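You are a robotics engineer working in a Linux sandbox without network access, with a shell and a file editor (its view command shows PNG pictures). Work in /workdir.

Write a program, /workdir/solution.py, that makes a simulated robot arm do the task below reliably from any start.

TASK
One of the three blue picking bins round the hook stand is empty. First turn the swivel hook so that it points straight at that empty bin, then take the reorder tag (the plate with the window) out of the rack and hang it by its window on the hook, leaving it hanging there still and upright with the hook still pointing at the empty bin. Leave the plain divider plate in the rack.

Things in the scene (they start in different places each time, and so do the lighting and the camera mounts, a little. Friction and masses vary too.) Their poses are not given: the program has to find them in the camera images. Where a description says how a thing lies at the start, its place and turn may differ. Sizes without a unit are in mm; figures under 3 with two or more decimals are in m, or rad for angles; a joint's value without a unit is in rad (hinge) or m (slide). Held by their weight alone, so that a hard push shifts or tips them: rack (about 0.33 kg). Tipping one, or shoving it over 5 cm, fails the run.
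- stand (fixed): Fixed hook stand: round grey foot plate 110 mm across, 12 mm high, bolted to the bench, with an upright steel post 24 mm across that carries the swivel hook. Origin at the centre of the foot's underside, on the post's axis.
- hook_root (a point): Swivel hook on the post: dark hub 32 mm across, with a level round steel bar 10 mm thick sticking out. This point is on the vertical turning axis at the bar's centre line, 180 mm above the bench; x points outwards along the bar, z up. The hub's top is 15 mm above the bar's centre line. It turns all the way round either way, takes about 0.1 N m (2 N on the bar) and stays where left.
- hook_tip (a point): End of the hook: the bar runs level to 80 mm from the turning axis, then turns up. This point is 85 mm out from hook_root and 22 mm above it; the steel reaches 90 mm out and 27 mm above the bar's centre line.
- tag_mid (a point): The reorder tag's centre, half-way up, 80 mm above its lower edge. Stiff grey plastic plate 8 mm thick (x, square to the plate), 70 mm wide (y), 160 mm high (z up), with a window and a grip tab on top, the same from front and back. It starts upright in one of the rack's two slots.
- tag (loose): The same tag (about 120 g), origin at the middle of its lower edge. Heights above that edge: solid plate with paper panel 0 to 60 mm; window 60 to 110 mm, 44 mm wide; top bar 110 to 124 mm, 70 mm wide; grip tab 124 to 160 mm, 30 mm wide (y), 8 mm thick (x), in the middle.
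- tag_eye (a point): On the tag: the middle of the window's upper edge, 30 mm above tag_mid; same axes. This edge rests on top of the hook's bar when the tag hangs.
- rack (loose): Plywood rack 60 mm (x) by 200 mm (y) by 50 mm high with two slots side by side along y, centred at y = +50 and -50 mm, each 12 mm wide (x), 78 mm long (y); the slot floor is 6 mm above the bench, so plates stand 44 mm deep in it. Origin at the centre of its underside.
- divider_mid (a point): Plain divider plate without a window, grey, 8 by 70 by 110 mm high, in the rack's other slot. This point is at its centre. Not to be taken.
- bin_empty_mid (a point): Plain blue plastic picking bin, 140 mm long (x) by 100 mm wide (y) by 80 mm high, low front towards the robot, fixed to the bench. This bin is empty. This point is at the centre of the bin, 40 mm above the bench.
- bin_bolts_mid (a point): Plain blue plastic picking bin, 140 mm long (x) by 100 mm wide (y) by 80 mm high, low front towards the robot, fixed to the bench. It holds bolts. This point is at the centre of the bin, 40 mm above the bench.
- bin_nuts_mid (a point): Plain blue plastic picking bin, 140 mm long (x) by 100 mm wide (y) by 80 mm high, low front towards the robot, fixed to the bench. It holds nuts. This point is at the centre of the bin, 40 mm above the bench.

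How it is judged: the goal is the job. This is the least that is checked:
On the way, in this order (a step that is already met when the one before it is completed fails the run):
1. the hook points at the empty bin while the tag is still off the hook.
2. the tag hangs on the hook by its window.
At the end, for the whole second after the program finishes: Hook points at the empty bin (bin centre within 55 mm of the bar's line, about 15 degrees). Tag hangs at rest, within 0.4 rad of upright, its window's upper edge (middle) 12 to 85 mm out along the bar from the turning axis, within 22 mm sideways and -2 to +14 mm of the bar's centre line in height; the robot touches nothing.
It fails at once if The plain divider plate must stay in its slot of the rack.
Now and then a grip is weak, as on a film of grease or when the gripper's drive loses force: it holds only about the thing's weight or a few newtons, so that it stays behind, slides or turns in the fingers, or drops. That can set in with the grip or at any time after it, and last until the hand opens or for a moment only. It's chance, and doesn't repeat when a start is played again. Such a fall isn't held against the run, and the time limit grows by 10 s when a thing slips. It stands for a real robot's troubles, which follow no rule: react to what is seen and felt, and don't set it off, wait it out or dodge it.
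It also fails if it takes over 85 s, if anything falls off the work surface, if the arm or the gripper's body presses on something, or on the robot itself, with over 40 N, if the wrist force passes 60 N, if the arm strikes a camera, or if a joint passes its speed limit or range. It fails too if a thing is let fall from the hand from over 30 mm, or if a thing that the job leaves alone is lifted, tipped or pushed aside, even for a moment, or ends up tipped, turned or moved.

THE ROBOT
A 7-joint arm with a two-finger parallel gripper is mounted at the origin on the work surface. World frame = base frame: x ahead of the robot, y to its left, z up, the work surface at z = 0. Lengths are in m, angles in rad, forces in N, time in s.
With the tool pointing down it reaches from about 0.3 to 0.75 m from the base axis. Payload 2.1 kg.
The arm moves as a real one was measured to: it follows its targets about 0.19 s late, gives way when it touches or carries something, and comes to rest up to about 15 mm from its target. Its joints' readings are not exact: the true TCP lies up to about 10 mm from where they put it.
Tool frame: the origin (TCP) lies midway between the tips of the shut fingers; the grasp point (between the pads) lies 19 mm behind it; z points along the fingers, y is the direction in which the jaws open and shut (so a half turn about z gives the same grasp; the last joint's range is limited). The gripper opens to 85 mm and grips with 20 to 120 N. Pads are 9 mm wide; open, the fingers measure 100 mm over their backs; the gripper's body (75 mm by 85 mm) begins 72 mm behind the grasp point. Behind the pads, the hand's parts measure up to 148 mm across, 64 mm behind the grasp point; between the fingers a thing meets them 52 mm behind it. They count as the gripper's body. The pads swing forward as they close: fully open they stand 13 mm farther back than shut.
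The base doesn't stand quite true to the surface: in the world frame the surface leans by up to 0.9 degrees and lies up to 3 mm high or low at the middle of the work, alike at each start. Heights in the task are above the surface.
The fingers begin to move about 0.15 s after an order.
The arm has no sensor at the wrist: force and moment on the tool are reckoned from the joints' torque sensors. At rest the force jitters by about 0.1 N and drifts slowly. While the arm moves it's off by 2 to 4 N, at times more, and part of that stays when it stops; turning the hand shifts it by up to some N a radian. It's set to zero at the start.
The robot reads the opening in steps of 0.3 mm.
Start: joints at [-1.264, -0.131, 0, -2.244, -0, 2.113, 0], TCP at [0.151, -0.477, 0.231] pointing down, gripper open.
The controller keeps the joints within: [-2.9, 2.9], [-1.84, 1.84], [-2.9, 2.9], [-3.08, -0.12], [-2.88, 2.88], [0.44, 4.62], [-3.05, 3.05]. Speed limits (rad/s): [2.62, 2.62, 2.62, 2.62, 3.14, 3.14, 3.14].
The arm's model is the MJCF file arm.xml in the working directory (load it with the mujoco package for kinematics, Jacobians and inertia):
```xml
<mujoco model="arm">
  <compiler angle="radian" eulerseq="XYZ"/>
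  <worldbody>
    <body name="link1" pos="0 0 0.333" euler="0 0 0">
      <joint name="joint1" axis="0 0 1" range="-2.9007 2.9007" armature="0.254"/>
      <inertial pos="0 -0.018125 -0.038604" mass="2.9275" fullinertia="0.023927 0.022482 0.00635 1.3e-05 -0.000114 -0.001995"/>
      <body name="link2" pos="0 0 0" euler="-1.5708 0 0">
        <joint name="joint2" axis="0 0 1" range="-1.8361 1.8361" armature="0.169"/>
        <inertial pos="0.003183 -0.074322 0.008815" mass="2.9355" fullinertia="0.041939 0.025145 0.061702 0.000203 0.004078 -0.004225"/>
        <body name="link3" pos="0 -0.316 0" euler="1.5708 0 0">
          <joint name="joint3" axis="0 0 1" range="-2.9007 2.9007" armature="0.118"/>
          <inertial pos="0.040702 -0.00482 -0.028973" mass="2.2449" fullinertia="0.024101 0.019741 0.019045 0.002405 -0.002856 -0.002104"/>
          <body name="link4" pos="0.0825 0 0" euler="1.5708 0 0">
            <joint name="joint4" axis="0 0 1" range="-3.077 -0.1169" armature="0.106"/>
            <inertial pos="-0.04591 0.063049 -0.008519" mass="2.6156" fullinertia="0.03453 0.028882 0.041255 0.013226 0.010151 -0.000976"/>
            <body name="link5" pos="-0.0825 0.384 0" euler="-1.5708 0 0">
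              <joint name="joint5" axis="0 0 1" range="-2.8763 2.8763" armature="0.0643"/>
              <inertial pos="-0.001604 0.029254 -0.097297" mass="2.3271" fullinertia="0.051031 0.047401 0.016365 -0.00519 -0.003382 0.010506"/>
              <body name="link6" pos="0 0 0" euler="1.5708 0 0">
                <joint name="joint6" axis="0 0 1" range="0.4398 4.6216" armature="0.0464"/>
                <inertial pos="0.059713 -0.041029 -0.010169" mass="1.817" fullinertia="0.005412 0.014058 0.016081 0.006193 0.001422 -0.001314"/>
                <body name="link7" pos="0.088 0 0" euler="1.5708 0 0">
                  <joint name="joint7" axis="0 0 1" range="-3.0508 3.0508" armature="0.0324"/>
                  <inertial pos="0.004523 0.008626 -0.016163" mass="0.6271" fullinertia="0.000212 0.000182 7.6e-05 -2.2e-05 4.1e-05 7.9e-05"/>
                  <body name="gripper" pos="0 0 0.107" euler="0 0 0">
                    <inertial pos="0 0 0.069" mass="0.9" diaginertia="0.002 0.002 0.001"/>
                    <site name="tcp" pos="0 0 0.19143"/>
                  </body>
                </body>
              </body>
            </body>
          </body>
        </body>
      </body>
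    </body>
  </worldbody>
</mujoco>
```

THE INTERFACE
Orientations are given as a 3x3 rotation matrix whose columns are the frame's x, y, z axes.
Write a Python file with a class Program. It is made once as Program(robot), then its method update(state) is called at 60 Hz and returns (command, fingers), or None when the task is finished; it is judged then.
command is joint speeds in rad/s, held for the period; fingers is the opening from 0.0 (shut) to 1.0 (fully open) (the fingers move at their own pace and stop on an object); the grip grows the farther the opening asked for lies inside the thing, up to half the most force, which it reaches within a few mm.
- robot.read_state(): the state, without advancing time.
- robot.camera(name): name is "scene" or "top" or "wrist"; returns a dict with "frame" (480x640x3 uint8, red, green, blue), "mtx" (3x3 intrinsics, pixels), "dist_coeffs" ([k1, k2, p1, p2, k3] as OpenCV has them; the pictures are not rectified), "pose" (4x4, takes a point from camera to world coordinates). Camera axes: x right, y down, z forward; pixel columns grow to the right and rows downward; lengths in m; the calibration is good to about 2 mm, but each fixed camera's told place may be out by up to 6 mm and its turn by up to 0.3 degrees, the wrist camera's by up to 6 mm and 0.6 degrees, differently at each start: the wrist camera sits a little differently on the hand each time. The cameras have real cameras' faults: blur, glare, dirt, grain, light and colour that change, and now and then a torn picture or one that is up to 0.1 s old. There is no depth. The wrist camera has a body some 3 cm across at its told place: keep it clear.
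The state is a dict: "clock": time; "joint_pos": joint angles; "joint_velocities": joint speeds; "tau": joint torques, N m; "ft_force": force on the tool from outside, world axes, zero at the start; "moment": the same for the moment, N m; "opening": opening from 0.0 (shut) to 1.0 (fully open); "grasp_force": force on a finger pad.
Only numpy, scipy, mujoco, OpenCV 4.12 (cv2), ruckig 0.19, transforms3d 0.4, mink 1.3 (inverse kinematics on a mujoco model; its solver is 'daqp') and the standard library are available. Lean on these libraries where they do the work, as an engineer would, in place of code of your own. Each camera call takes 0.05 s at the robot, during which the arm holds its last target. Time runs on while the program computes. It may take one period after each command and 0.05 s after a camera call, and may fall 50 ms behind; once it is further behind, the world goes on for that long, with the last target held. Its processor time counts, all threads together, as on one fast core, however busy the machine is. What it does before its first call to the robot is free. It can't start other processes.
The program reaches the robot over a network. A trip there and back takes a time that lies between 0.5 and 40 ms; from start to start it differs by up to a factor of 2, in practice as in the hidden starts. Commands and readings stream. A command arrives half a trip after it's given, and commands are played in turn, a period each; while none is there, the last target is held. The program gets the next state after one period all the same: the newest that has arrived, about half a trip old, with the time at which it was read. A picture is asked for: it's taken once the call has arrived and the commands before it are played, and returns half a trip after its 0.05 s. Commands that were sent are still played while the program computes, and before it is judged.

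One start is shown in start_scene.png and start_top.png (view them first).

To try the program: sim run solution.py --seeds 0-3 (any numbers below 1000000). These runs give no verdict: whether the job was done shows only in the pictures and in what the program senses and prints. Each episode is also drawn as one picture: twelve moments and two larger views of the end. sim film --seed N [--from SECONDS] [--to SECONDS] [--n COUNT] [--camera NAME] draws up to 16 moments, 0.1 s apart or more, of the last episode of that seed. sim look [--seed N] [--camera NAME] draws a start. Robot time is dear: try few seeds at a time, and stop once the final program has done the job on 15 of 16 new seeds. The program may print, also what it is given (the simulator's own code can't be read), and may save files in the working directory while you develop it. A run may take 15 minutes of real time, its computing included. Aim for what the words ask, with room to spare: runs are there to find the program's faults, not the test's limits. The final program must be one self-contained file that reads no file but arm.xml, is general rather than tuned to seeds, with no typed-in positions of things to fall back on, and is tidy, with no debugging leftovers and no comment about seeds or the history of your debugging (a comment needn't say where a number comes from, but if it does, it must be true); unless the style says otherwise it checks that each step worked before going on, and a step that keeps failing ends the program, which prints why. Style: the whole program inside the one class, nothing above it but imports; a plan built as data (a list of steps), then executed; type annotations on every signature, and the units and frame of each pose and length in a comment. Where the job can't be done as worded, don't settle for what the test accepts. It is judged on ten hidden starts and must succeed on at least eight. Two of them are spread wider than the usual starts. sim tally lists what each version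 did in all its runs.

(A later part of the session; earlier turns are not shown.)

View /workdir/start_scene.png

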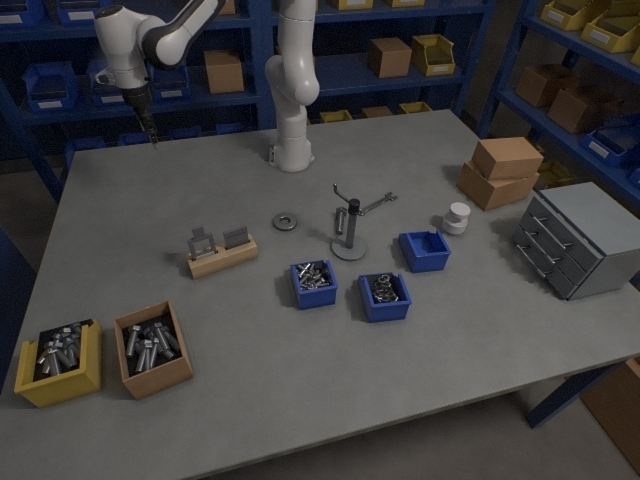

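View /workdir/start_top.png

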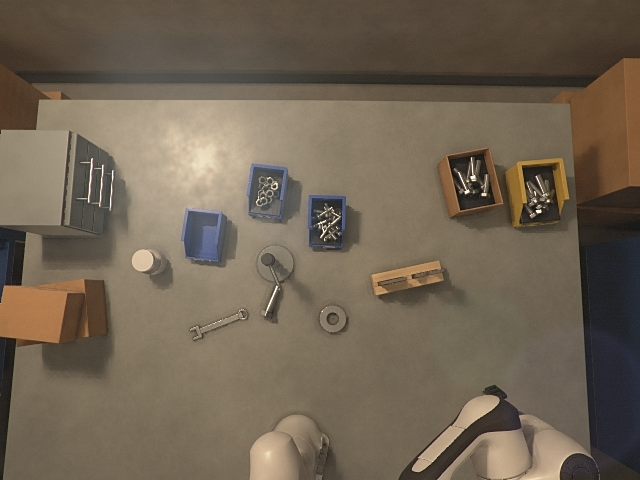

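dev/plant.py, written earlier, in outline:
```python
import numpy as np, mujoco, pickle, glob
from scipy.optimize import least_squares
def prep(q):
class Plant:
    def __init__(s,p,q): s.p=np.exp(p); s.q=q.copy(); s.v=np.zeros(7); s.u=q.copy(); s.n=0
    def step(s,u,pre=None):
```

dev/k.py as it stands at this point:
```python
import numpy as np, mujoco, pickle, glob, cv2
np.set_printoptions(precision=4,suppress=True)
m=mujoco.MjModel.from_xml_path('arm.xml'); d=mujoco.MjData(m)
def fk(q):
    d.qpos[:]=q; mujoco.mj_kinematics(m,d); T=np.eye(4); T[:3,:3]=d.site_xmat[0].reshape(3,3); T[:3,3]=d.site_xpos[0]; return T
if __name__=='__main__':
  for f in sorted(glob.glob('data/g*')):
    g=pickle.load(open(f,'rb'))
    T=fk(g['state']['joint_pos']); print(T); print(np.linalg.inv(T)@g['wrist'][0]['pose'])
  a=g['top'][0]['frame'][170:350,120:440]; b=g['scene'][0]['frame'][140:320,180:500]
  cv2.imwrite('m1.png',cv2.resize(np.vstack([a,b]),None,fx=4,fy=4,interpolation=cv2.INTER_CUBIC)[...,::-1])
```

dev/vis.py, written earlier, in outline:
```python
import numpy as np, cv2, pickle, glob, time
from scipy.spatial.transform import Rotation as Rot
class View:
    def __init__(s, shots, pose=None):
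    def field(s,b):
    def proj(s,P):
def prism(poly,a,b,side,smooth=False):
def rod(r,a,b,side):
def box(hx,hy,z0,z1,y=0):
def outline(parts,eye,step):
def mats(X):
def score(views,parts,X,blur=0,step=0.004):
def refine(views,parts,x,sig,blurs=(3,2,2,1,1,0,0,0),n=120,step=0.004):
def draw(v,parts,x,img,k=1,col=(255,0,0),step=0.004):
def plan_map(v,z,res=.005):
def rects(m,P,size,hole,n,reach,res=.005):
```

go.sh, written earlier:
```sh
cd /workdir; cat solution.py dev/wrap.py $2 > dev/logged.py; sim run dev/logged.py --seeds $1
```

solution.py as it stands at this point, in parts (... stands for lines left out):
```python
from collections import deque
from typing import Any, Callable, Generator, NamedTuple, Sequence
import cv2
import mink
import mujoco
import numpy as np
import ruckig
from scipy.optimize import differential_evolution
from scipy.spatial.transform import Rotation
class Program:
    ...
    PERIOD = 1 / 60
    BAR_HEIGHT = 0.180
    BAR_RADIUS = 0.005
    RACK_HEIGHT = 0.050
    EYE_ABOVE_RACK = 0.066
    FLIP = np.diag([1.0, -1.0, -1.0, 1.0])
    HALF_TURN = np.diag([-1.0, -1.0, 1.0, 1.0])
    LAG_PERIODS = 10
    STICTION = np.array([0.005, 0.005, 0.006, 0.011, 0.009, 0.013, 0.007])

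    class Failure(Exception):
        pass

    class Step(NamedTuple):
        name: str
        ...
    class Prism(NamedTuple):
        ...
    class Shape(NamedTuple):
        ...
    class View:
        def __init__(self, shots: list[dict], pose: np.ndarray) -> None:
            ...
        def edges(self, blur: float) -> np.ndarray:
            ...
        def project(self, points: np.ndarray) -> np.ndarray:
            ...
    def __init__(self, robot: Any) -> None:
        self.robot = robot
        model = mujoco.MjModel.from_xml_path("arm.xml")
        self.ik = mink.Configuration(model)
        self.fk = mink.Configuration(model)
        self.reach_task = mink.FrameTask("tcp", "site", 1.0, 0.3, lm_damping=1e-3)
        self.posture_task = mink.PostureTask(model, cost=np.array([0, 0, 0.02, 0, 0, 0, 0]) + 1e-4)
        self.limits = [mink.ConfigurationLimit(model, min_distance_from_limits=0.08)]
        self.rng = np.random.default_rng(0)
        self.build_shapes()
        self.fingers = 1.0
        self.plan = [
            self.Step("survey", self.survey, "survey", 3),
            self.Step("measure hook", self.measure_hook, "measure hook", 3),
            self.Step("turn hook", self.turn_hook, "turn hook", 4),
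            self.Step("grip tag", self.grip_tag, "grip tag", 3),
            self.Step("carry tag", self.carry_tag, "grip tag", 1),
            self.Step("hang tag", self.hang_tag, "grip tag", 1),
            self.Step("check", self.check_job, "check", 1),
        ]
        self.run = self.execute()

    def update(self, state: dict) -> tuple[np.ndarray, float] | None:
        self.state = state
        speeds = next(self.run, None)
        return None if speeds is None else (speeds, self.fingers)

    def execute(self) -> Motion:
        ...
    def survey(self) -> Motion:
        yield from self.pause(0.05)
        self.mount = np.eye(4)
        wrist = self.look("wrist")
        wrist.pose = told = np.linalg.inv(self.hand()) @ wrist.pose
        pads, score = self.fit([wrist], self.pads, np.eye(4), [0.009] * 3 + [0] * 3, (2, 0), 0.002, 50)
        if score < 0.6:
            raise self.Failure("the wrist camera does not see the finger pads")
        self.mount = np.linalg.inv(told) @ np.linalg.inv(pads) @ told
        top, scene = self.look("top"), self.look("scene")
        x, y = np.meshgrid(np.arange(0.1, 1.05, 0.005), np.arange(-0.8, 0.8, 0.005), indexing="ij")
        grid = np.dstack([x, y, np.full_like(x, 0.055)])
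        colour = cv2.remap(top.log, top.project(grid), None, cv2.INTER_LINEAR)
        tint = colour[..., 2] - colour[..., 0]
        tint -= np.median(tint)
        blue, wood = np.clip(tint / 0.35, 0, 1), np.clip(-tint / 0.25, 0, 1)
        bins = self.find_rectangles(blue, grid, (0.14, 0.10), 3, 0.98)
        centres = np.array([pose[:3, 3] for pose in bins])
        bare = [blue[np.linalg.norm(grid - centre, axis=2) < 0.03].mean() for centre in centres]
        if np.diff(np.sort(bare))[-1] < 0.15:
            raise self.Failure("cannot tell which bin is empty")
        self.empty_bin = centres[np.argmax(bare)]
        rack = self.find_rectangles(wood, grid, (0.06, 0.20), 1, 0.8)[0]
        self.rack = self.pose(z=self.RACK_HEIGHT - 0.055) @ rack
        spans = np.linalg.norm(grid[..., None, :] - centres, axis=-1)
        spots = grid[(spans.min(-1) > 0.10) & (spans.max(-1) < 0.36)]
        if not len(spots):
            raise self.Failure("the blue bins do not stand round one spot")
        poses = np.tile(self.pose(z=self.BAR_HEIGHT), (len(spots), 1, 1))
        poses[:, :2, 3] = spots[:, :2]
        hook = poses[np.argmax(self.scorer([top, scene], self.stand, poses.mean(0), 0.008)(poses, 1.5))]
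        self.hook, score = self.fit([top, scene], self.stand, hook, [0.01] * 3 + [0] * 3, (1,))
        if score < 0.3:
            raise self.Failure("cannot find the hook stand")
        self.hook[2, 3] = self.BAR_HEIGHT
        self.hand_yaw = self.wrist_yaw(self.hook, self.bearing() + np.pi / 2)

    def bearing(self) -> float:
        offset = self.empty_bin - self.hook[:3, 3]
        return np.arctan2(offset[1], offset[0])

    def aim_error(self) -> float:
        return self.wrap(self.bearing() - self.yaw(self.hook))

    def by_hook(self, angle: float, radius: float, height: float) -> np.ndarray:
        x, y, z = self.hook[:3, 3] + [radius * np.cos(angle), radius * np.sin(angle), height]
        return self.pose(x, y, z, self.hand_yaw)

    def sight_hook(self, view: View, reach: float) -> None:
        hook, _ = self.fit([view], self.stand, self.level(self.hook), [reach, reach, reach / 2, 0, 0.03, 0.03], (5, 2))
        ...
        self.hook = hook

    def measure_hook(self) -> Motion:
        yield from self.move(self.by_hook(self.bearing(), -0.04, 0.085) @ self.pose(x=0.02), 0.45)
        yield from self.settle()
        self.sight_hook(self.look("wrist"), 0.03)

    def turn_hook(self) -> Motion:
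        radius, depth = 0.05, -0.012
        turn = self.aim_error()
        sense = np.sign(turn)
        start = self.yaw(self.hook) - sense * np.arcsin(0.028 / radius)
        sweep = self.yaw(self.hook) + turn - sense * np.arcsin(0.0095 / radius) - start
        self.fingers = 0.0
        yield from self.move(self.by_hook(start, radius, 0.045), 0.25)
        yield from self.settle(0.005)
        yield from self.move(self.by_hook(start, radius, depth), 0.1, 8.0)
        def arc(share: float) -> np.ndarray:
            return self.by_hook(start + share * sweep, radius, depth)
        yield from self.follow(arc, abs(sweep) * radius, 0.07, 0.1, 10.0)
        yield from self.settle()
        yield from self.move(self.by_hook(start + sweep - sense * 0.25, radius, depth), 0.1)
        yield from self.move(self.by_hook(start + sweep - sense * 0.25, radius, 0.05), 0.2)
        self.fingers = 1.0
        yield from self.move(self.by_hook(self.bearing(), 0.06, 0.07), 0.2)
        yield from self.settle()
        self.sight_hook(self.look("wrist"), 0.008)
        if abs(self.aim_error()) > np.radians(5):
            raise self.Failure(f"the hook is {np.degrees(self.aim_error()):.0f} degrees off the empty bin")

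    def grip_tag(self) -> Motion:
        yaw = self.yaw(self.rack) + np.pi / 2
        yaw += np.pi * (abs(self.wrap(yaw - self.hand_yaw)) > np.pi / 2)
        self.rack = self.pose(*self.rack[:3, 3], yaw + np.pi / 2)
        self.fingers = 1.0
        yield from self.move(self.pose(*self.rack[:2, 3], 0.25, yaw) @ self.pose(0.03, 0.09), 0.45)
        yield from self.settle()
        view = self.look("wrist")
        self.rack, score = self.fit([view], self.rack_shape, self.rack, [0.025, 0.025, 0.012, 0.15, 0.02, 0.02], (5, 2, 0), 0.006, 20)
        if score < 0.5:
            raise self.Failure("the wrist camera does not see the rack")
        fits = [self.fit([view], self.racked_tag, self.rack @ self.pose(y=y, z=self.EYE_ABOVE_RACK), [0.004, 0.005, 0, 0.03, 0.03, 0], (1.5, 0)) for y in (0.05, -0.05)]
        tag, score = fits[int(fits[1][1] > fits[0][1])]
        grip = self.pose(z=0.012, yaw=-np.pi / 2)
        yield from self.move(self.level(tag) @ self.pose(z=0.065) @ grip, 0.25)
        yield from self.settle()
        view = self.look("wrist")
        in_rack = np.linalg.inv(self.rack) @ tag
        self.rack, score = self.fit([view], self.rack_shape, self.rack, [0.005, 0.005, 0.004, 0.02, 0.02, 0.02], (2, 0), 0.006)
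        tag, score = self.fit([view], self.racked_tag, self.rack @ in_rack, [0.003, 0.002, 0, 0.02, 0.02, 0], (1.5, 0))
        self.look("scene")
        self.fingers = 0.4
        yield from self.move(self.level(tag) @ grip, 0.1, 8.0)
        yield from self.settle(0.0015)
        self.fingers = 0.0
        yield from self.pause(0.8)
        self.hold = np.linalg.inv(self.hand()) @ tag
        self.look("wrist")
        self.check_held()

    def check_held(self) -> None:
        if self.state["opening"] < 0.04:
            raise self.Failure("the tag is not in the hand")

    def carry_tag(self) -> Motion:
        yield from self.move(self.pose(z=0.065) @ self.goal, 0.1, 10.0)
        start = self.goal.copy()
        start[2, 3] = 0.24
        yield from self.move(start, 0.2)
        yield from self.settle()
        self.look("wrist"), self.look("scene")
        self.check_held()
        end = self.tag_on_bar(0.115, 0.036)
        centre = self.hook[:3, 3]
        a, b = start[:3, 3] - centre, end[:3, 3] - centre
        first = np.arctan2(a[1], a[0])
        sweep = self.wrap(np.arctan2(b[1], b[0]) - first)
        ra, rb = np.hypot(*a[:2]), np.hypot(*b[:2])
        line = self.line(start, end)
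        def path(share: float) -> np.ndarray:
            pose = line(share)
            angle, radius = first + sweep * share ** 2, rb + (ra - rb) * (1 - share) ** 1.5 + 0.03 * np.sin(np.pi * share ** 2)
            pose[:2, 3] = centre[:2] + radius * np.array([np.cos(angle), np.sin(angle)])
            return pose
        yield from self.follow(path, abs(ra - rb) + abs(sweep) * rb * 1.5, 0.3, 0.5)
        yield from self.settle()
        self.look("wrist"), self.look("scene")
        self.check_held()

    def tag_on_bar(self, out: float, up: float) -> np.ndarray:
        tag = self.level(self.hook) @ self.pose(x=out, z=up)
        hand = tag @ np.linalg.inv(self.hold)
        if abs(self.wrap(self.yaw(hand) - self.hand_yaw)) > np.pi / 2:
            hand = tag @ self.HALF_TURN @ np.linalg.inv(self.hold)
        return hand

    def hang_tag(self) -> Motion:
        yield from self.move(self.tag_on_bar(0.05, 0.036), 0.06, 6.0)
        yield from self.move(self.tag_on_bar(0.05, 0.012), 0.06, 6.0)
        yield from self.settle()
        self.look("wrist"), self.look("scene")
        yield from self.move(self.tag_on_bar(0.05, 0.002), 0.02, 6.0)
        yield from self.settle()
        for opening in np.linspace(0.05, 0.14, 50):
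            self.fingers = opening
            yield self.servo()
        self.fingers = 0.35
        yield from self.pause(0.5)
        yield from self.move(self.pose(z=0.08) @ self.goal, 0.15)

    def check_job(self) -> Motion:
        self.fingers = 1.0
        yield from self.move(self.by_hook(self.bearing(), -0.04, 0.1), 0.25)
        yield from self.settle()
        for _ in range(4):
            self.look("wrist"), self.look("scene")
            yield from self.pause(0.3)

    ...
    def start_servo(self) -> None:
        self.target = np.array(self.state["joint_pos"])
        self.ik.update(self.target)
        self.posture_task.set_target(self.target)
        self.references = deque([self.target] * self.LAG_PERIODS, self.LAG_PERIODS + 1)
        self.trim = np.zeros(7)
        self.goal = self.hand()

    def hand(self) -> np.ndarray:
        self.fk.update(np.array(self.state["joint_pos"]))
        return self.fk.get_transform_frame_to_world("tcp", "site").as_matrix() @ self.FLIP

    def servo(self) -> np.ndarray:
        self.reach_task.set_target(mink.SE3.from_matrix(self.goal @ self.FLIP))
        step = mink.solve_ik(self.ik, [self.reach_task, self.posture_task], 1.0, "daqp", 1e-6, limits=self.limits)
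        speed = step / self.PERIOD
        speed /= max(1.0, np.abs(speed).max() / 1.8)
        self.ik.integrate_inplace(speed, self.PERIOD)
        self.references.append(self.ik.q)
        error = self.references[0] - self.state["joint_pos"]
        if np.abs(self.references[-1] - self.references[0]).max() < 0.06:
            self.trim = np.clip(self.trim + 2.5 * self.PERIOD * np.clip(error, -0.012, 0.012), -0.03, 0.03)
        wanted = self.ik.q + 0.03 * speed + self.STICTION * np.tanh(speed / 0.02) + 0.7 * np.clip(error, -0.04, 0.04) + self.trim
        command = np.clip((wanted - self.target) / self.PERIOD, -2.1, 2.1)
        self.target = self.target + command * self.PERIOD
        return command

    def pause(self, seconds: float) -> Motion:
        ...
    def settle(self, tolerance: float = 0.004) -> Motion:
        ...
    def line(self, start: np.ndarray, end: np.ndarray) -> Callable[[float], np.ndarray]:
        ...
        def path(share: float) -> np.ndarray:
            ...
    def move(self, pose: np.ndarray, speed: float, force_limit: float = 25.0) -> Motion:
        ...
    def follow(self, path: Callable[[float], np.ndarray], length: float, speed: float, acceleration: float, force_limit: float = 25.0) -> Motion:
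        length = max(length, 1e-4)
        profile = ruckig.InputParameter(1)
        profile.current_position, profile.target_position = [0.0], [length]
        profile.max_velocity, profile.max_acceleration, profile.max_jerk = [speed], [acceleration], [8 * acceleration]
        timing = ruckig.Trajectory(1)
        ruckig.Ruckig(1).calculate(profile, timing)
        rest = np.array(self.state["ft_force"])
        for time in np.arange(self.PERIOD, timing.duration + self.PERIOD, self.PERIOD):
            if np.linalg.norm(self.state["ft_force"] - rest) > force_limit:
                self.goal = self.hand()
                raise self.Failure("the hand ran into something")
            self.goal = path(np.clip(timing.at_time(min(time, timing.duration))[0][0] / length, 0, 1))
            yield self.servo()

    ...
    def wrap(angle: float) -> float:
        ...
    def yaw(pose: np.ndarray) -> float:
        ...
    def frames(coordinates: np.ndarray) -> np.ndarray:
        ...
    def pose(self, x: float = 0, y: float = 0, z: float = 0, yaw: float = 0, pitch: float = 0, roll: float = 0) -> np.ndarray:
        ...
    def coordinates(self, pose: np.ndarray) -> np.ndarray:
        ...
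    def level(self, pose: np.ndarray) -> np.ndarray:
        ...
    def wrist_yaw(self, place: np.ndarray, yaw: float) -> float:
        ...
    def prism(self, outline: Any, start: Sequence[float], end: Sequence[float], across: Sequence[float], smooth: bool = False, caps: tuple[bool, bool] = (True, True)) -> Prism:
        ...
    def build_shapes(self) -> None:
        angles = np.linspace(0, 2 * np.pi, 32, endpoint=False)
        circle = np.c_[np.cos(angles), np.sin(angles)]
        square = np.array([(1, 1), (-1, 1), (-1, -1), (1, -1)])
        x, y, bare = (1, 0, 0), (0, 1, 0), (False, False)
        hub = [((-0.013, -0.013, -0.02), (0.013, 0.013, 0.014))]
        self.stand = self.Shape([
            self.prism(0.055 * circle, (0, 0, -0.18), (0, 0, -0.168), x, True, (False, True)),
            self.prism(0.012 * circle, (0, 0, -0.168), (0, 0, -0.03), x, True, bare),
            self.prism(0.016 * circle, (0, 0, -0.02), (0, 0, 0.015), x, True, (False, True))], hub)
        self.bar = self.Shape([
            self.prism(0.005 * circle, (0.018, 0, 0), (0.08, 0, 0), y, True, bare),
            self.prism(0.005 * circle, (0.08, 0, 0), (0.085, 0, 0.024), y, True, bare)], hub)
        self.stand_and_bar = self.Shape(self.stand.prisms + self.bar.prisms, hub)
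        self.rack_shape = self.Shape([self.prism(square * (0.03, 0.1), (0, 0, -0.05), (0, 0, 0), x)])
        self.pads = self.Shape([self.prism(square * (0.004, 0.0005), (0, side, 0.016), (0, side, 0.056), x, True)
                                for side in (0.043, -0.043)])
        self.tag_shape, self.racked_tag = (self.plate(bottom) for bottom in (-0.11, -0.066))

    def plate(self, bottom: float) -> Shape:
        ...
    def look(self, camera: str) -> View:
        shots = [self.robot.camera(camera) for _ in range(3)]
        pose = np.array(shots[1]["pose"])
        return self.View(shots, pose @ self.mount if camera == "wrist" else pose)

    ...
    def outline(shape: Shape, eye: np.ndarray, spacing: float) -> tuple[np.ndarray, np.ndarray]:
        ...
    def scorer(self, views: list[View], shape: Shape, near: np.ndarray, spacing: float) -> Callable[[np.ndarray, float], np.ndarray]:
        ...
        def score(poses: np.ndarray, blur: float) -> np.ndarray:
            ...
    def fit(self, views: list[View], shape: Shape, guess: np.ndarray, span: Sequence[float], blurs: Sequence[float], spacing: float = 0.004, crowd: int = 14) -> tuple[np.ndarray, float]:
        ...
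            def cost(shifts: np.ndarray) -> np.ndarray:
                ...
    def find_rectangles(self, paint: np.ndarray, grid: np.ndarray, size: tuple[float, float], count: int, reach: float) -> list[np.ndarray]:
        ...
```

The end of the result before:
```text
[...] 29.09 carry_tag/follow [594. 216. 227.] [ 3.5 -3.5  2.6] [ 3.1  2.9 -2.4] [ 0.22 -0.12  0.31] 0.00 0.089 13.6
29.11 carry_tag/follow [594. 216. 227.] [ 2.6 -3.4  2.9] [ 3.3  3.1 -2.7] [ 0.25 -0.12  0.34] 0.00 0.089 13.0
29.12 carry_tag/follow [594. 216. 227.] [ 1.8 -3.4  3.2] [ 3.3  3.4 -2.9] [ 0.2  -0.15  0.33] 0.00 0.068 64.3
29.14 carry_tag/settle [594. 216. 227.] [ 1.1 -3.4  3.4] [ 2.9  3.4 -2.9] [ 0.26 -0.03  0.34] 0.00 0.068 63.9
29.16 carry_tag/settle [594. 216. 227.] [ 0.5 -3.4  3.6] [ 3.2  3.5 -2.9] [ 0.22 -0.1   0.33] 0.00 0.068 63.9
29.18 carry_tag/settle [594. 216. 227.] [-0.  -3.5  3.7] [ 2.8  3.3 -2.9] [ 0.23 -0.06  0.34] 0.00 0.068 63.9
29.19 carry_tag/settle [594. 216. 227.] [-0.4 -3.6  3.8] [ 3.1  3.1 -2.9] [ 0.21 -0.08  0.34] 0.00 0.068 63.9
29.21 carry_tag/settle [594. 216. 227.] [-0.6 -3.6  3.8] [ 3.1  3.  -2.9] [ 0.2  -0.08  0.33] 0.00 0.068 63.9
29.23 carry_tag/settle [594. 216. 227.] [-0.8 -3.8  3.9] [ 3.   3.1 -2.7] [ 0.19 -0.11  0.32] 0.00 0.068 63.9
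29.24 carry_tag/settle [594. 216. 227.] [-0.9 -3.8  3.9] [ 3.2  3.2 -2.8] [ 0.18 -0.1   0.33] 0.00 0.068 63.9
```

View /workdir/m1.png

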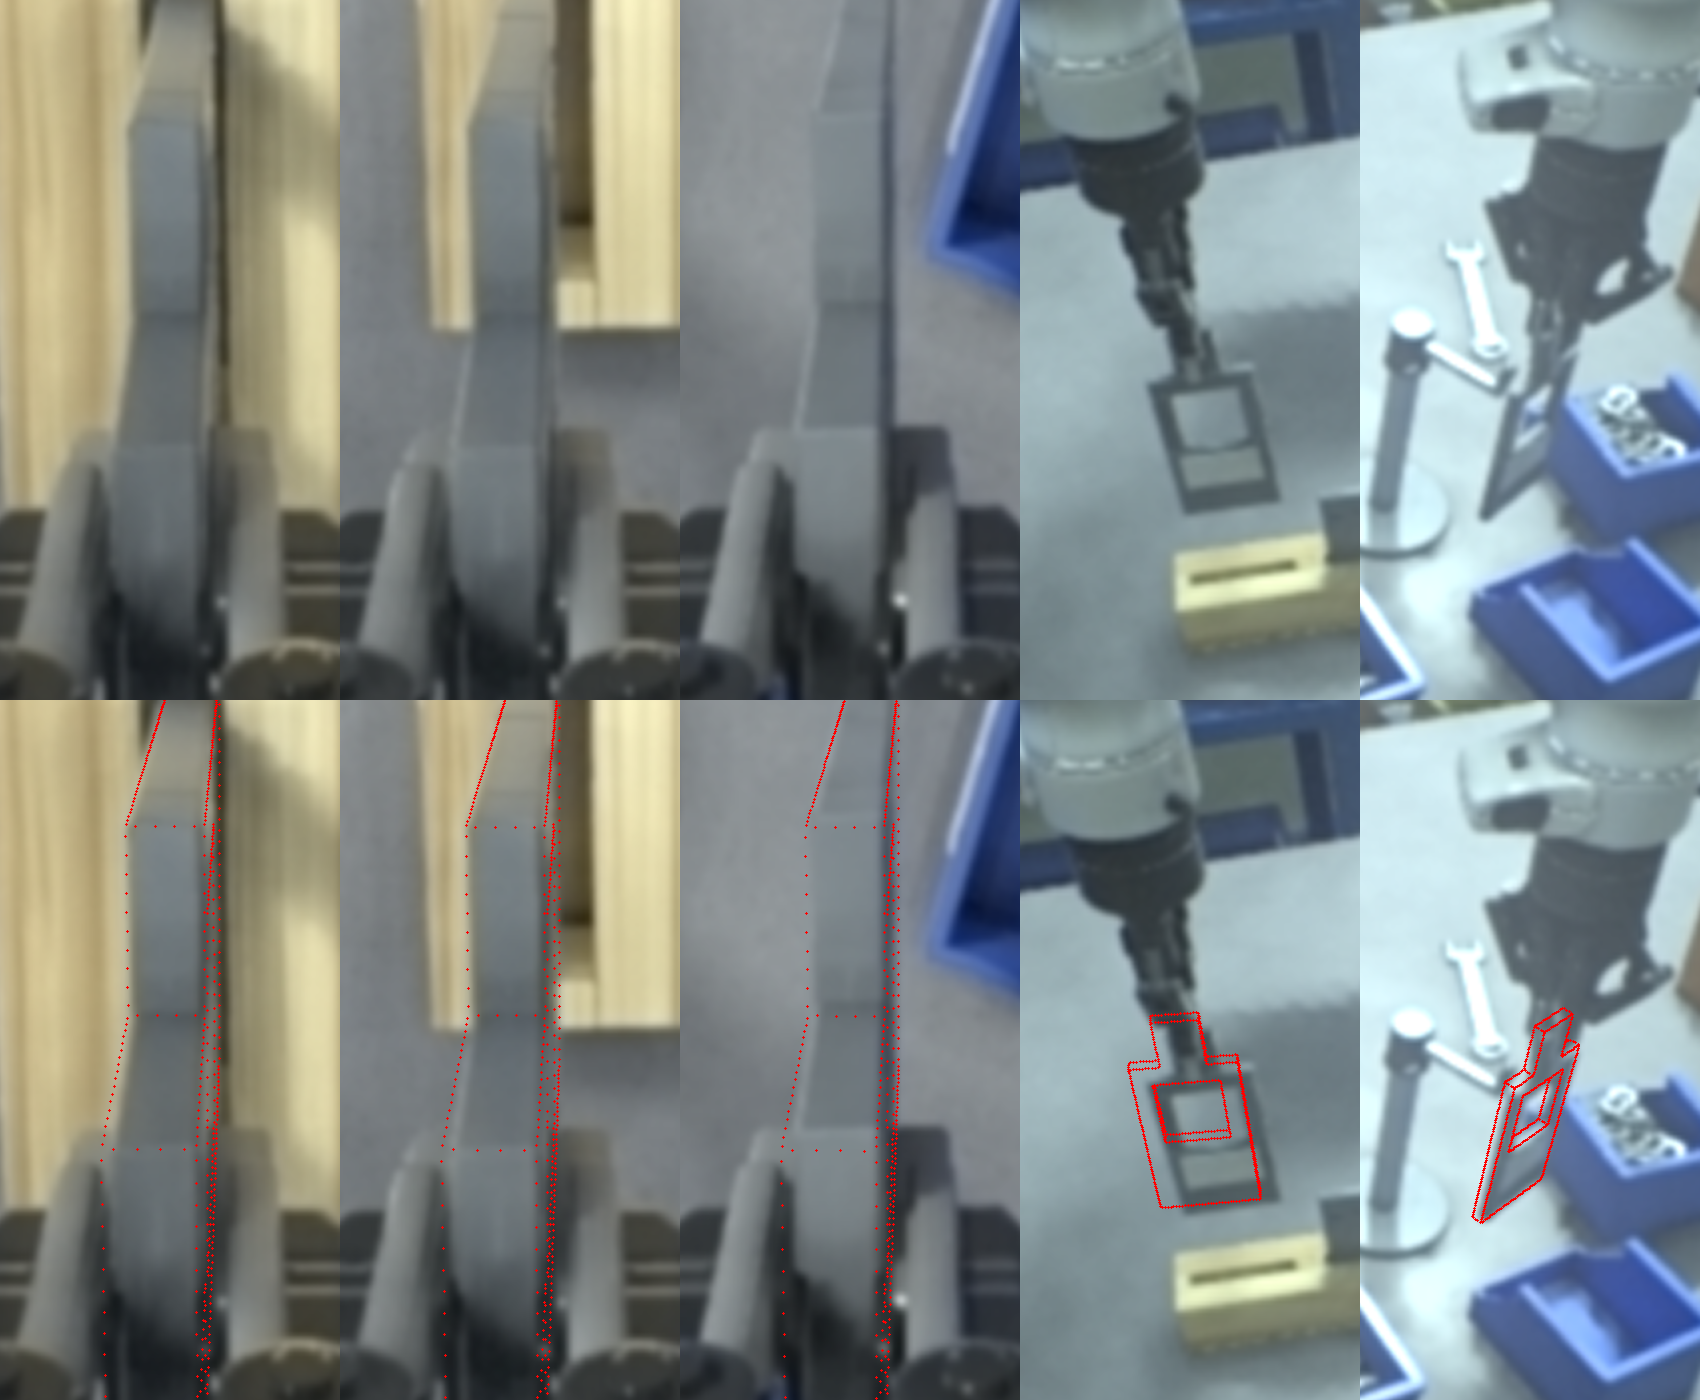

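```bash
cd /workdir; cat > dev/plant2.py <<'E'
import sys; sys.path.insert(0,'dev')
from plant import *
D=[]
for f in sorted(glob.glob('data/e_*')):
    log,_=pickle.load(open(f,'rb')); D.append((np.array([l[0]['joint_pos'] for l in log]),np.array([l[1] for l in log]),np.array([l[0]['clock'] for l in log])))
L=pickle.load(open('data/r_791180.pkl','rb'))['L'];L=[l for l in L if l['st']['clock']<32]
D.append((np.array([l['st']['joint_pos'] for l in L]),np.array([l['target'] for l in L]),np.array([l['st']['clock'] for l in L])))
E=[]
for Q,U,t in D:
    T=np.arange(0,t[-1],1/60);i=np.searchsorted(t,T+.004,'right')-1;ok=abs(t[i]-T)<.012;E.append((Q[i],U[i],[prep(q) for q in Q[i]],ok))
p0=np.load('dev/p.npy')
def res(p):
    o=[]
    for Q,U,pre,ok in E:
        P=Plant(p,Q[0]); o.append((np.array([P.step(U[max(i-2,0)],pre[i]) for i in range(len(Q))])-Q)[ok])
    return np.r_[np.vstack(o).ravel(),(p-p0)*.02]
print(res(p0)[:-26].reshape(-1,7).std(0)*1000)
r=least_squares(res,p0,max_nfev=8); print(np.exp(r.x)); print(r.fun[:-26].reshape(-1,7).std(0)*1000); np.save('dev/p.npy',r.x)
E
OMP_NUM_THREADS=1 python3 dev/plant2.py
cat > dev/tune2.py <<'E'
import sys; sys.path.insert(0,'dev')
from plant import *; from k import fk
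import mink, ruckig
from vis import mats
from scipy.optimize import differential_evolution
p=np.load('dev/p.npy')
cfg=mink.Configuration(m);task=mink.FrameTask('tcp','site',1.,.3,lm_damping=1e-3);post=mink.PostureTask(m,cost=np.array([0,0,.02,0,0,0,0])+1e-4)
q0=np.array([-1.264,-.131,0,-2.244,0,2.113,0]);cfg.update(q0);post.set_target(q0)
g=np.array([.151,-.4765,.231,-1.264,0,0]);R=[];ends=[];slow=[];G=[]
for x,v in [([.45,.1,.26,-1.5,0,0],.45),([.56,.1,.26,-1.5,0,0],.25),([.45,-.25,.2,-1.5,0,0],.45),([.45,-.25,.125,-1.5,0,0],.1),([.45,-.25,.24,-1.5,0,0],.1),([.63,.15,.225,-.7,0,0],.3),([.575,.12,.225,-.7,0,0],.05),([.575,.12,.2,-.7,0,0],.03),([.56,0,.225,.7,0,0],.3),([.52,.05,.225,.7,0,0],.05)]:
    x=np.array(x);Ln=np.linalg.norm((x-g)[:3]);a=min(.9,4*v)
    i=ruckig.InputParameter(1);i.current_position=[0];i.target_position=[Ln];i.max_velocity=[v];i.max_acceleration=[a];i.max_jerk=[8*a]
    tr=ruckig.Trajectory(1);ruckig.Ruckig(1).calculate(i,tr)
    for t in np.arange(0,tr.duration+.7,1/60):
        y=g+(x-g)*tr.at_time(min(t,tr.duration))[0][0]/Ln;T=np.eye(4);T[:3,:3]=mats(y[None])[0]@np.diag([1,-1,-1]);T[:3,3]=y[:3];task.set_target(mink.SE3.from_matrix(T))
        cfg.integrate_inplace(mink.solve_ik(cfg,[task,post],1.,'daqp',1e-6),1.)
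        R.append(cfg.q.copy());slow.append(v<.15);G.append((x-g)[:3]/Ln)
    ends.append(len(R)-1);g=x
R=np.array(R);pre=[prep(q) for q in R];PR=np.array([fk(q)[:3,3] for q in R]);slow=np.array(slow);G=np.array(G);e_=np.exp(p)
FR=np.array([np.mean([e_[14+j]/(np.diag(e_[:7])+e_[21]*A+e_[22]*B)[j,j] for M,A,B in pre]) for j in range(7)])
def run(a,net,sc=0):
    kp,ki,lead,tau,D,ff,w,gate=a;D=int(round(D))
    pp=p.copy();pp[14:21]+=sc;P=Plant(pp,q0);I=np.zeros(7);U=[q0]*net;Q=[];q=q0;s=np.zeros(7);mo=q0.copy()
    for i in range(len(R)):
        mo+=(R[max(i-D,0)]-mo)/(1+60*tau);e=mo-q;dq=R[i]-R[max(i-1,0)];s=np.clip(s+dq/w,-1,1)
        if abs(R[i]-mo).max()<gate: I=np.clip(I+ki*np.clip(e,-.012,.012)/60,-.03,.03)
        U.append(R[i]+lead*dq*60+ff*FR*s+kp*np.clip(e,-.04,.04)+I);q=P.step(U[i],pre[i]);Q.append(q)
    X=np.array([fk(q)[:3,3] for q in Q]);d=(X-PR)*1000;E=np.linalg.norm(d,axis=1);C=np.linalg.norm(np.cross(d,G),axis=1);en=np.array(ends);sp=np.linalg.norm(np.diff(X,axis=0),axis=1)*60000
    return np.array([E[en-18].mean(),E[en-18].max(),E[en].mean(),E[en].max(),C[slow].mean(),C[slow].max(),C.max(),sp[en-18].mean(),sp[en-1].mean()])
def f(a): return np.mean([x[0]*.7+x[2]+.3*x[3]+x[4]+.4*x[5]+.1*x[7]+.1*x[8] for x in (run(a,2),run(a,4,.25),run(a,3,-.25))])
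if __name__=='__main__':
    print(FR)
    r=differential_evolution(f,[(0,1.2),(0,5),(0,.1),(0,.15),(2,14),(0,1.3),(.0005,.006),(.005,.1)],popsize=6,maxiter=25,workers=4,updating='deferred',polish=False,seed=0)
    for a in (r.x,[.7,2.5,.03,0,10,.5,.002,.06]): print(np.array(a).round(4).tolist(),f(a),run(a,2).round(1),run(a,4,.25).round(1),run(a,3,-.25).round(1),sep='\n')
E
time OMP_NUM_THREADS=1 python3 dev/tune2.py
```

```text
[2.412 3.638 1.676 2.879 0.833 3.559 2.796]
[ 29.367  35.068  42.534  20.967  75.433  33.394   9.946   4.105   5.954   3.646   5.065   2.641   2.532   0.928   0.838   1.083   0.984   0.731   2.199
   0.964   0.311 361.785  11.63   24.11    1.202   0.065]
[2.3   3.514 1.565 2.771 0.904 3.028 2.252]
[0.0059 0.0071 0.0063 0.0057 0.025  0.0185 0.0144]
[1.1545, 0.0241, 0.0582, 0.0251, 12.7638, 0.3196, 0.0012, 0.0902]
5.083629643283517
[1.2 2.2 1.  1.3 1.  2.5 7.4 2.9 0.8]
[1.9 4.8 1.2 1.7 1.3 3.6 9.2 5.2 2.4]
[1.1 3.4 0.9 1.3 0.8 2.5 7.2 3.5 0.9]
[0.7, 2.5, 0.03, 0.0, 10.0, 0.5, 0.002, 0.06]
12.165252188302224
[ 3.   4.3  2.3  3.5  1.5  5.1 12.6  6.9  4.8]
[ 4.2  6.9  3.   3.8  2.1  7.3 20.7 14.6  7.3]
[ 3.6  7.3  2.2  3.7  1.5  6.3 13.6 12.3 10.7]

real	1m30.871s
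user	5m53.374s
sys	0m0.194s
```

```bash
cd /workdir; cat > dev/t3.py <<'E'
import sys; sys.path.insert(0,'dev')
from tune2 import *
for a in ([1.15,0,.058,0,14,.32,.0012,.09],[1,0,.058,0,14,.4,.0012,.09],[1,1,.058,0,14,.4,.0012,.01],[1,1,.058,0,14,.4,.0012,.03],[1,1.5,.058,0,14,.4,.0012,.003],[1,1,.07,0,13,.4,.0012,.01],[1,1,.09,0,12,.4,.0012,.01],[1,1,.058,0,13,.4,.0012,.01],[1,1,.058,0,12,.4,.0012,.01],[1,1,.058,0,15,.4,.0012,.01]): print(a,round(f(a),2),run(a,2).round(1),run(a,5).round(1))
E
OMP_NUM_THREADS=1 python3 dev/t3.py
```

```text
[1.15, 0, 0.058, 0, 14, 0.32, 0.0012, 0.09] 5.28 [1.2 2.7 1.  1.6 1.  2.6 7.4 2.4 0.8] [ 2.8  8.3  1.6  4.7  1.1  3.7 12.2 10.9  6.3]
[1, 0, 0.058, 0, 14, 0.4, 0.0012, 0.09] 5.55 [1.2 2.4 1.1 1.7 1.1 2.7 7.6 2.1 0.9] [ 2.4  7.   1.5  2.5  1.2  3.9 12.3  9.1  6.4]
[1, 1, 0.058, 0, 14, 0.4, 0.0012, 0.01] 6.17 [1.3 2.2 1.1 1.6 1.2 2.9 7.6 2.6 1.1] [ 2.6  6.7  1.6  3.8  1.3  4.8 12.3 11.1  8.2]
[1, 1, 0.058, 0, 14, 0.4, 0.0012, 0.03] 6.14 [1.3 2.2 1.  1.6 1.1 3.1 7.6 2.6 1.1] [ 2.6  6.9  1.6  3.8  1.3  5.3 12.  11.2  8.3]
[1, 1.5, 0.058, 0, 14, 0.4, 0.0012, 0.003] 6.5 [1.4 2.1 1.1 1.7 1.2 3.  7.6 2.8 1.3] [ 2.6  6.3  1.7  4.5  1.5  5.  12.6 11.5  8.8]
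[1, 1, 0.07, 0, 13, 0.4, 0.0012, 0.01] 6.36 [1.3 2.2 1.1 1.6 1.2 3.  7.8 2.3 1. ] [ 2.9  7.3  1.8  4.7  1.4  5.  12.8 11.2  8.6]
[1, 1, 0.09, 0, 12, 0.4, 0.0012, 0.01] 6.54 [1.2 2.1 1.  1.8 1.2 3.1 8.  2.5 1.1] [ 3.1  7.8  2.   5.6  1.5  4.9 12.9 11.2  7.8]
[1, 1, 0.058, 0, 13, 0.4, 0.0012, 0.01] 6.69 [1.3 2.5 1.1 1.7 1.2 3.2 8.1 2.1 1. ] [ 3.   7.4  1.8  4.4  1.4  5.  13.4 13.3 10.1]
[1, 1, 0.058, 0, 12, 0.4, 0.0012, 0.01] 7.34 [1.4 3.1 1.  1.9 1.2 3.5 8.6 2.  1.1] [ 3.3  7.7  2.1  4.6  1.5  4.8 14.  15.6 11.6]
[1, 1, 0.058, 0, 15, 0.4, 0.0012, 0.01] 5.91 [1.3 1.8 1.1 1.7 1.2 2.7 8.  3.8 1.3] [ 2.1  5.3  1.3  2.3  1.3  4.4 10.   9.   6.1]
```

```bash
cd /workdir; python3 - <<'E'
s=open('solution.py').read()
def sub(a,b,new):
    global s
    i=s.index(a);j=s.index(b,i);s=s[:i]+new+s[j:]
def rep(a,b):
    global s
    assert a in s,a; s=s.replace(a,b)
rep("LAG_PERIODS = 10","LAG_PERIODS = 14")
rep("[0.005, 0.005, 0.006, 0.011, 0.009, 0.013, 0.007]","[0.0024, 0.0028, 0.0025, 0.003, 0.006, 0.007, 0.006]")
rep("        self.trim = np.zeros(7)\n","        self.trim = np.zeros(7)\n        self.drag = np.zeros(7)\n")
sub("        if np.abs(self.references[-1]","        command =","""        if np.abs(self.references[-1] - self.references[0]).max() < 0.03:
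            self.trim = np.clip(self.trim + self.PERIOD * np.clip(error, -0.012, 0.012), -0.02, 0.02)
        self.drag = np.clip(self.drag + speed * self.PERIOD / 0.0012, -1, 1)
        wanted = self.ik.q + 0.055 * speed + self.STICTION * self.drag + np.clip(error, -0.04, 0.04) + self.trim
""")
rep("        self.state = state\n","        self.state = state\n        self.forces.append(state['ft_force'])\n")
rep("        self.fingers = 1.0\n        self.plan","        self.fingers = 1.0\n        self.forces = deque(maxlen=5)\n        self.plan")
rep('rest = np.array(self.state["ft_force"])','rest = self.force()')
rep('np.linalg.norm(self.state["ft_force"] - rest)','np.linalg.norm(self.force() - rest)')
rep("    def servo(self)","    def force(self) -> np.ndarray:\n        return np.median(self.forces, axis=0)\n\n    def servo(self)")
sub("        self.hook[2, 3] = self.BAR_HEIGHT","    def by_hook","""        self.hook[2, 3] = self.BAR_HEIGHT
        self.seen_stand = {name: self.fit([view], self.stand, self.hook, [0.02, 0.02, 0, 0, 0.02, 0.02], (1.5, 0))[0][:3, 3]
                           for name, view in (("top", top), ("scene", scene))}
        offset = self.empty_bin - self.seen_stand["top"]
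        self.aim = np.arctan2(offset[1], offset[0])
        self.hand_yaw = self.wrist_yaw(self.hook, self.aim + np.pi / 2)

    def aim_error(self) -> float:
        return self.wrap(self.aim - self.yaw(self.hook))

""")
s=s.replace("self.bearing()","self.aim")
rep("""        return self.View(shots, pose @ self.mount if camera == "wrist" else pose)""","""        if camera == "wrist":
            pose = pose @ self.mount
        elif camera in self.seen_stand:
            pose[:3, 3] += self.hook[:3, 3] - self.seen_stand[camera]
        return self.View(shots, pose)""")
rep("        self.mount = np.eye(4)\n","        self.mount, self.seen_stand = np.eye(4), {}\n")
sub("    def turn_hook","    def grip_tag","""    def track_hook(self, view: View, yaw: float) -> None:
        guess = self.hook @ self.pose(yaw=yaw - self.yaw(self.hook))
        guess, _ = self.fit([view], self.stand, guess, [0.005, 0.005, 0.004, 0, 0.02, 0.02], (2,))
        guess, seen = self.fit([view], self.bar, guess, [0, 0, 0, 0.35, 0, 0], (1.5,), 0.002, 30)
        hook, score = self.fit([view], self.stand_and_bar, guess, [0.003] * 3 + [0.04, 0.015, 0.015], (1.5, 0))
        if score < 0.35 or seen < 0.12:
            raise self.Failure("the wrist camera does not see the hook")
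        self.hook = hook

    def turn_hook(self) -> Motion:
        radius, depth = 0.05, -0.012
        turn = self.aim_error()
        sense = np.sign(turn)
        start = self.yaw(self.hook) - sense * np.arcsin(0.028 / radius)
        end = self.yaw(self.hook) + turn - sense * (np.arcsin(0.012 / radius) + 0.12)
        self.fingers = 0.0
        yield from self.move(self.by_hook(start, radius, 0.045), 0.25)
        yield from self.settle(0.005)
        yield from self.move(self.by_hook(start, radius, depth), 0.1, 8.0)

        def arc(share: float) -> np.ndarray:
            return self.by_hook(start + share * (end - start), radius, depth)
        for _ in range(3):
            yield from self.follow(arc, abs(end - start) * radius, 0.07, 0.15, 12.0)
            yield from self.settle()
            self.track_hook(self.look("wrist"), self.aim)
            if sense * self.aim_error() < np.radians(2):
                break
            start, end = end, end + self.aim_error()
        yield from self.move(self.by_hook(end - sense * 0.2, radius, depth), 0.15)
        yield from self.move(self.by_hook(end - sense * 0.2, radius, 0.05), 0.2)
        self.fingers = 1.0
        yield from self.move(self.by_hook(self.aim, 0.06, 0.07), 0.2)
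        yield from self.settle()
        self.sight_hook(self.look("wrist"), 0.008)
        if abs(self.aim_error()) > np.radians(5):
            raise self.Failure(f"the hook is {np.degrees(self.aim_error()):.0f} degrees off the empty bin")

""")
rep("self.pose(0.03, 0.09)","self.pose(0.045, 0.11)")
rep("""        fits = [self.fit([view], self.racked_tag,""","""        fits = [self.fit([view], self.tag_head,""")
rep("""        self.look("scene")\n        self.fingers = 0.4""","""        self.fingers = 0.4""")
rep("""        self.tag_shape, self.racked_tag = (self.plate(bottom) for bottom in (-0.11, -0.066))""","""        self.tag_shape, self.racked_tag = (self.plate(bottom) for bottom in (-0.11, -0.066))
        self.tag_head = self.Shape(self.racked_tag.prisms, self.racked_tag.solids + [((-0.005, -0.04, -0.07), (0.005, 0.04, 0.005))])""")
rep("self.pause(0.8)","self.pause(0.55)")
rep("""        yield from self.move(self.pose(z=0.065) @ self.goal, 0.1, 10.0)
        start = self.goal.copy()
        start[2, 3] = 0.24
        yield from self.move(start, 0.2)
        yield from self.settle()
        self.look("wrist"), self.look("scene")
""","""        start = self.goal.copy()
        start[2, 3] = 0.25
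        yield from self.move(start, 0.14, 10.0)
""")
rep("""        self.look("wrist"), self.look("scene")
        self.check_held()
""","""        self.check_held()
        views = [self.look("wrist"), self.look("scene")]
        self.track_hook(views[0], self.yaw(self.hook))
        tag, score = self.fit(views, self.tag_shape, self.hand() @ self.hold @ self.pose(z=-0.012), [0.002, 0.006, 0.02, 0.015, 0.015, 0.15], (2, 0.7, 0), 0.002)
        self.hold = np.linalg.inv(self.hand()) @ tag
        yield from self.move(self.tag_on_bar(0.11, 0.036), 0.1)
""")
sub("    def hang_tag","        for opening in","""    def lower_to_touch(self, depth: float, speed: float, force: float) -> Motion:
        rest = self.force()[2]
        for _ in range(round(depth / speed / self.PERIOD)):
            self.goal = self.pose(z=-speed * self.PERIOD) @ self.goal
            yield self.servo()
            if self.force()[2] - rest > force:
                self.goal[2, 3] = self.hand()[2, 3]
                return True
        return False

    def hang_tag(self) -> Motion:
        yield from self.move(self.tag_on_bar(0.048, 0.036), 0.06, 6.0)
        yield from self.move(self.tag_on_bar(0.048, 0.02), 0.06, 8.0)
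        yield from self.settle()
        self.track_hook(self.look("wrist"), self.yaw(self.hook))
        self.look("scene")
        yield from self.move(self.tag_on_bar(0.048, 0.02), 0.06, 8.0)
        touched = yield from self.lower_to_touch(0.028, 0.02, 2.5)
        print("touch", touched, ((np.linalg.inv(self.level(self.hook)) @ self.hand() @ self.hold)[:3, 3] * 1000).round(1))
        yield from self.settle()
""")
rep("for _ in range(4):\n            self.look","for _ in range(5):\n            self.look")
open('solution.py','w').write(s)
E
bash dev/go.sh 2-5
```

```text
seed 2: ran (24.46 s, 0.6 s of it while the program computed)
  peaks (forces smoothed over 0.04 s; joint_speed as a share of its limit): {'wrist_N': 11.14, 'joint_speed': 0.45}
  printed:
    23.2 s, hang tag: the hand ran into something
    Giving up: 'hang tag' keeps failing.
    data/r_937535.pkl
seed 3: ran (33.5 s, 0.6 s of it while the program computed)
  peaks (forces smoothed over 0.04 s; joint_speed as a share of its limit): {'wrist_N': 4.67, 'joint_speed': 0.45}
  printed:
    touch True [47.5 -0.5  7.7]
    Done.
    data/r_241014.pkl
seed 4: stopped at 37.23 s: the program stopped with an error, or used up its computing time (37.23 s, 0.57 s of it while the program computed)
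  peaks (forces smoothed over 0.04 s; joint_speed as a share of its limit): {'wrist_N': 4.95, 'joint_speed': 0.57}
  printed:
    Traceback (most recent call last):
      File "/workdir/dev/logged.py", line 572, in update
        if r is None or st['clock']>94 and not s.saved: s.saved=True; s.save()
                                                                      ~~~~~~^^
      File "/workdir/dev/logged.py", line 567, in save
        pickle.dump(dict(L=s.L,S=s.S,F=s.F,bin=getattr(s,'empty_bin',None)),open(name,'wb')); print(name)
        ~~~~~~~~~~~^^^^^^^^^^^^^^^^^^^^^^^^^^^^^^^^^^^^^^^^^^^^^^^^^^^^^^^^^^^^^^^^^^^^^^^^^
    OSError: [Errno 27] File too large
    10.6 s, turn hook: the hook is 6 degrees off the empty bin
    touch True [47.4  0.1  5.2]
    Done.
seed 5: stopped at 38.09 s: the program stopped with an error, or used up its computing time (38.09 s, 0.57 s of it while the program computed)
  peaks (forces smoothed over 0.04 s; joint_speed as a share of its limit): {'wrist_N': 3.96, 'joint_speed': 0.58}
  printed:
    Traceback (most recent call last):
      File "/workdir/dev/logged.py", line 572, in update
        if r is None or st['clock']>94 and not s.saved: s.saved=True; s.save()
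                                                                      ~~~~~~^^
      File "/workdir/dev/logged.py", line 567, in save
        pickle.dump(dict(L=s.L,S=s.S,F=s.F,bin=getattr(s,'empty_bin',None)),open(name,'wb')); print(name)
        ~~~~~~~~~~~^^^^^^^^^^^^^^^^^^^^^^^^^^^^^^^^^^^^^^^^^^^^^^^^^^^^^^^^^^^^^^^^^^^^^^^^^
    OSError: [Errno 27] File too large
    11.0 s, turn hook: the hook is 7 degrees off the empty bin
    touch True [47.5  0.8  6.3]
    Done.
seed 2 drawn, picture: /workdir/pics/film_21_2.png
seed 3 drawn, picture: /workdir/pics/film_21_3.png
seed 4 drawn, picture: /workdir/pics/film_21_4.png
seed 5 drawn, picture: /workdir/pics/film_21_5.png
4 run
```

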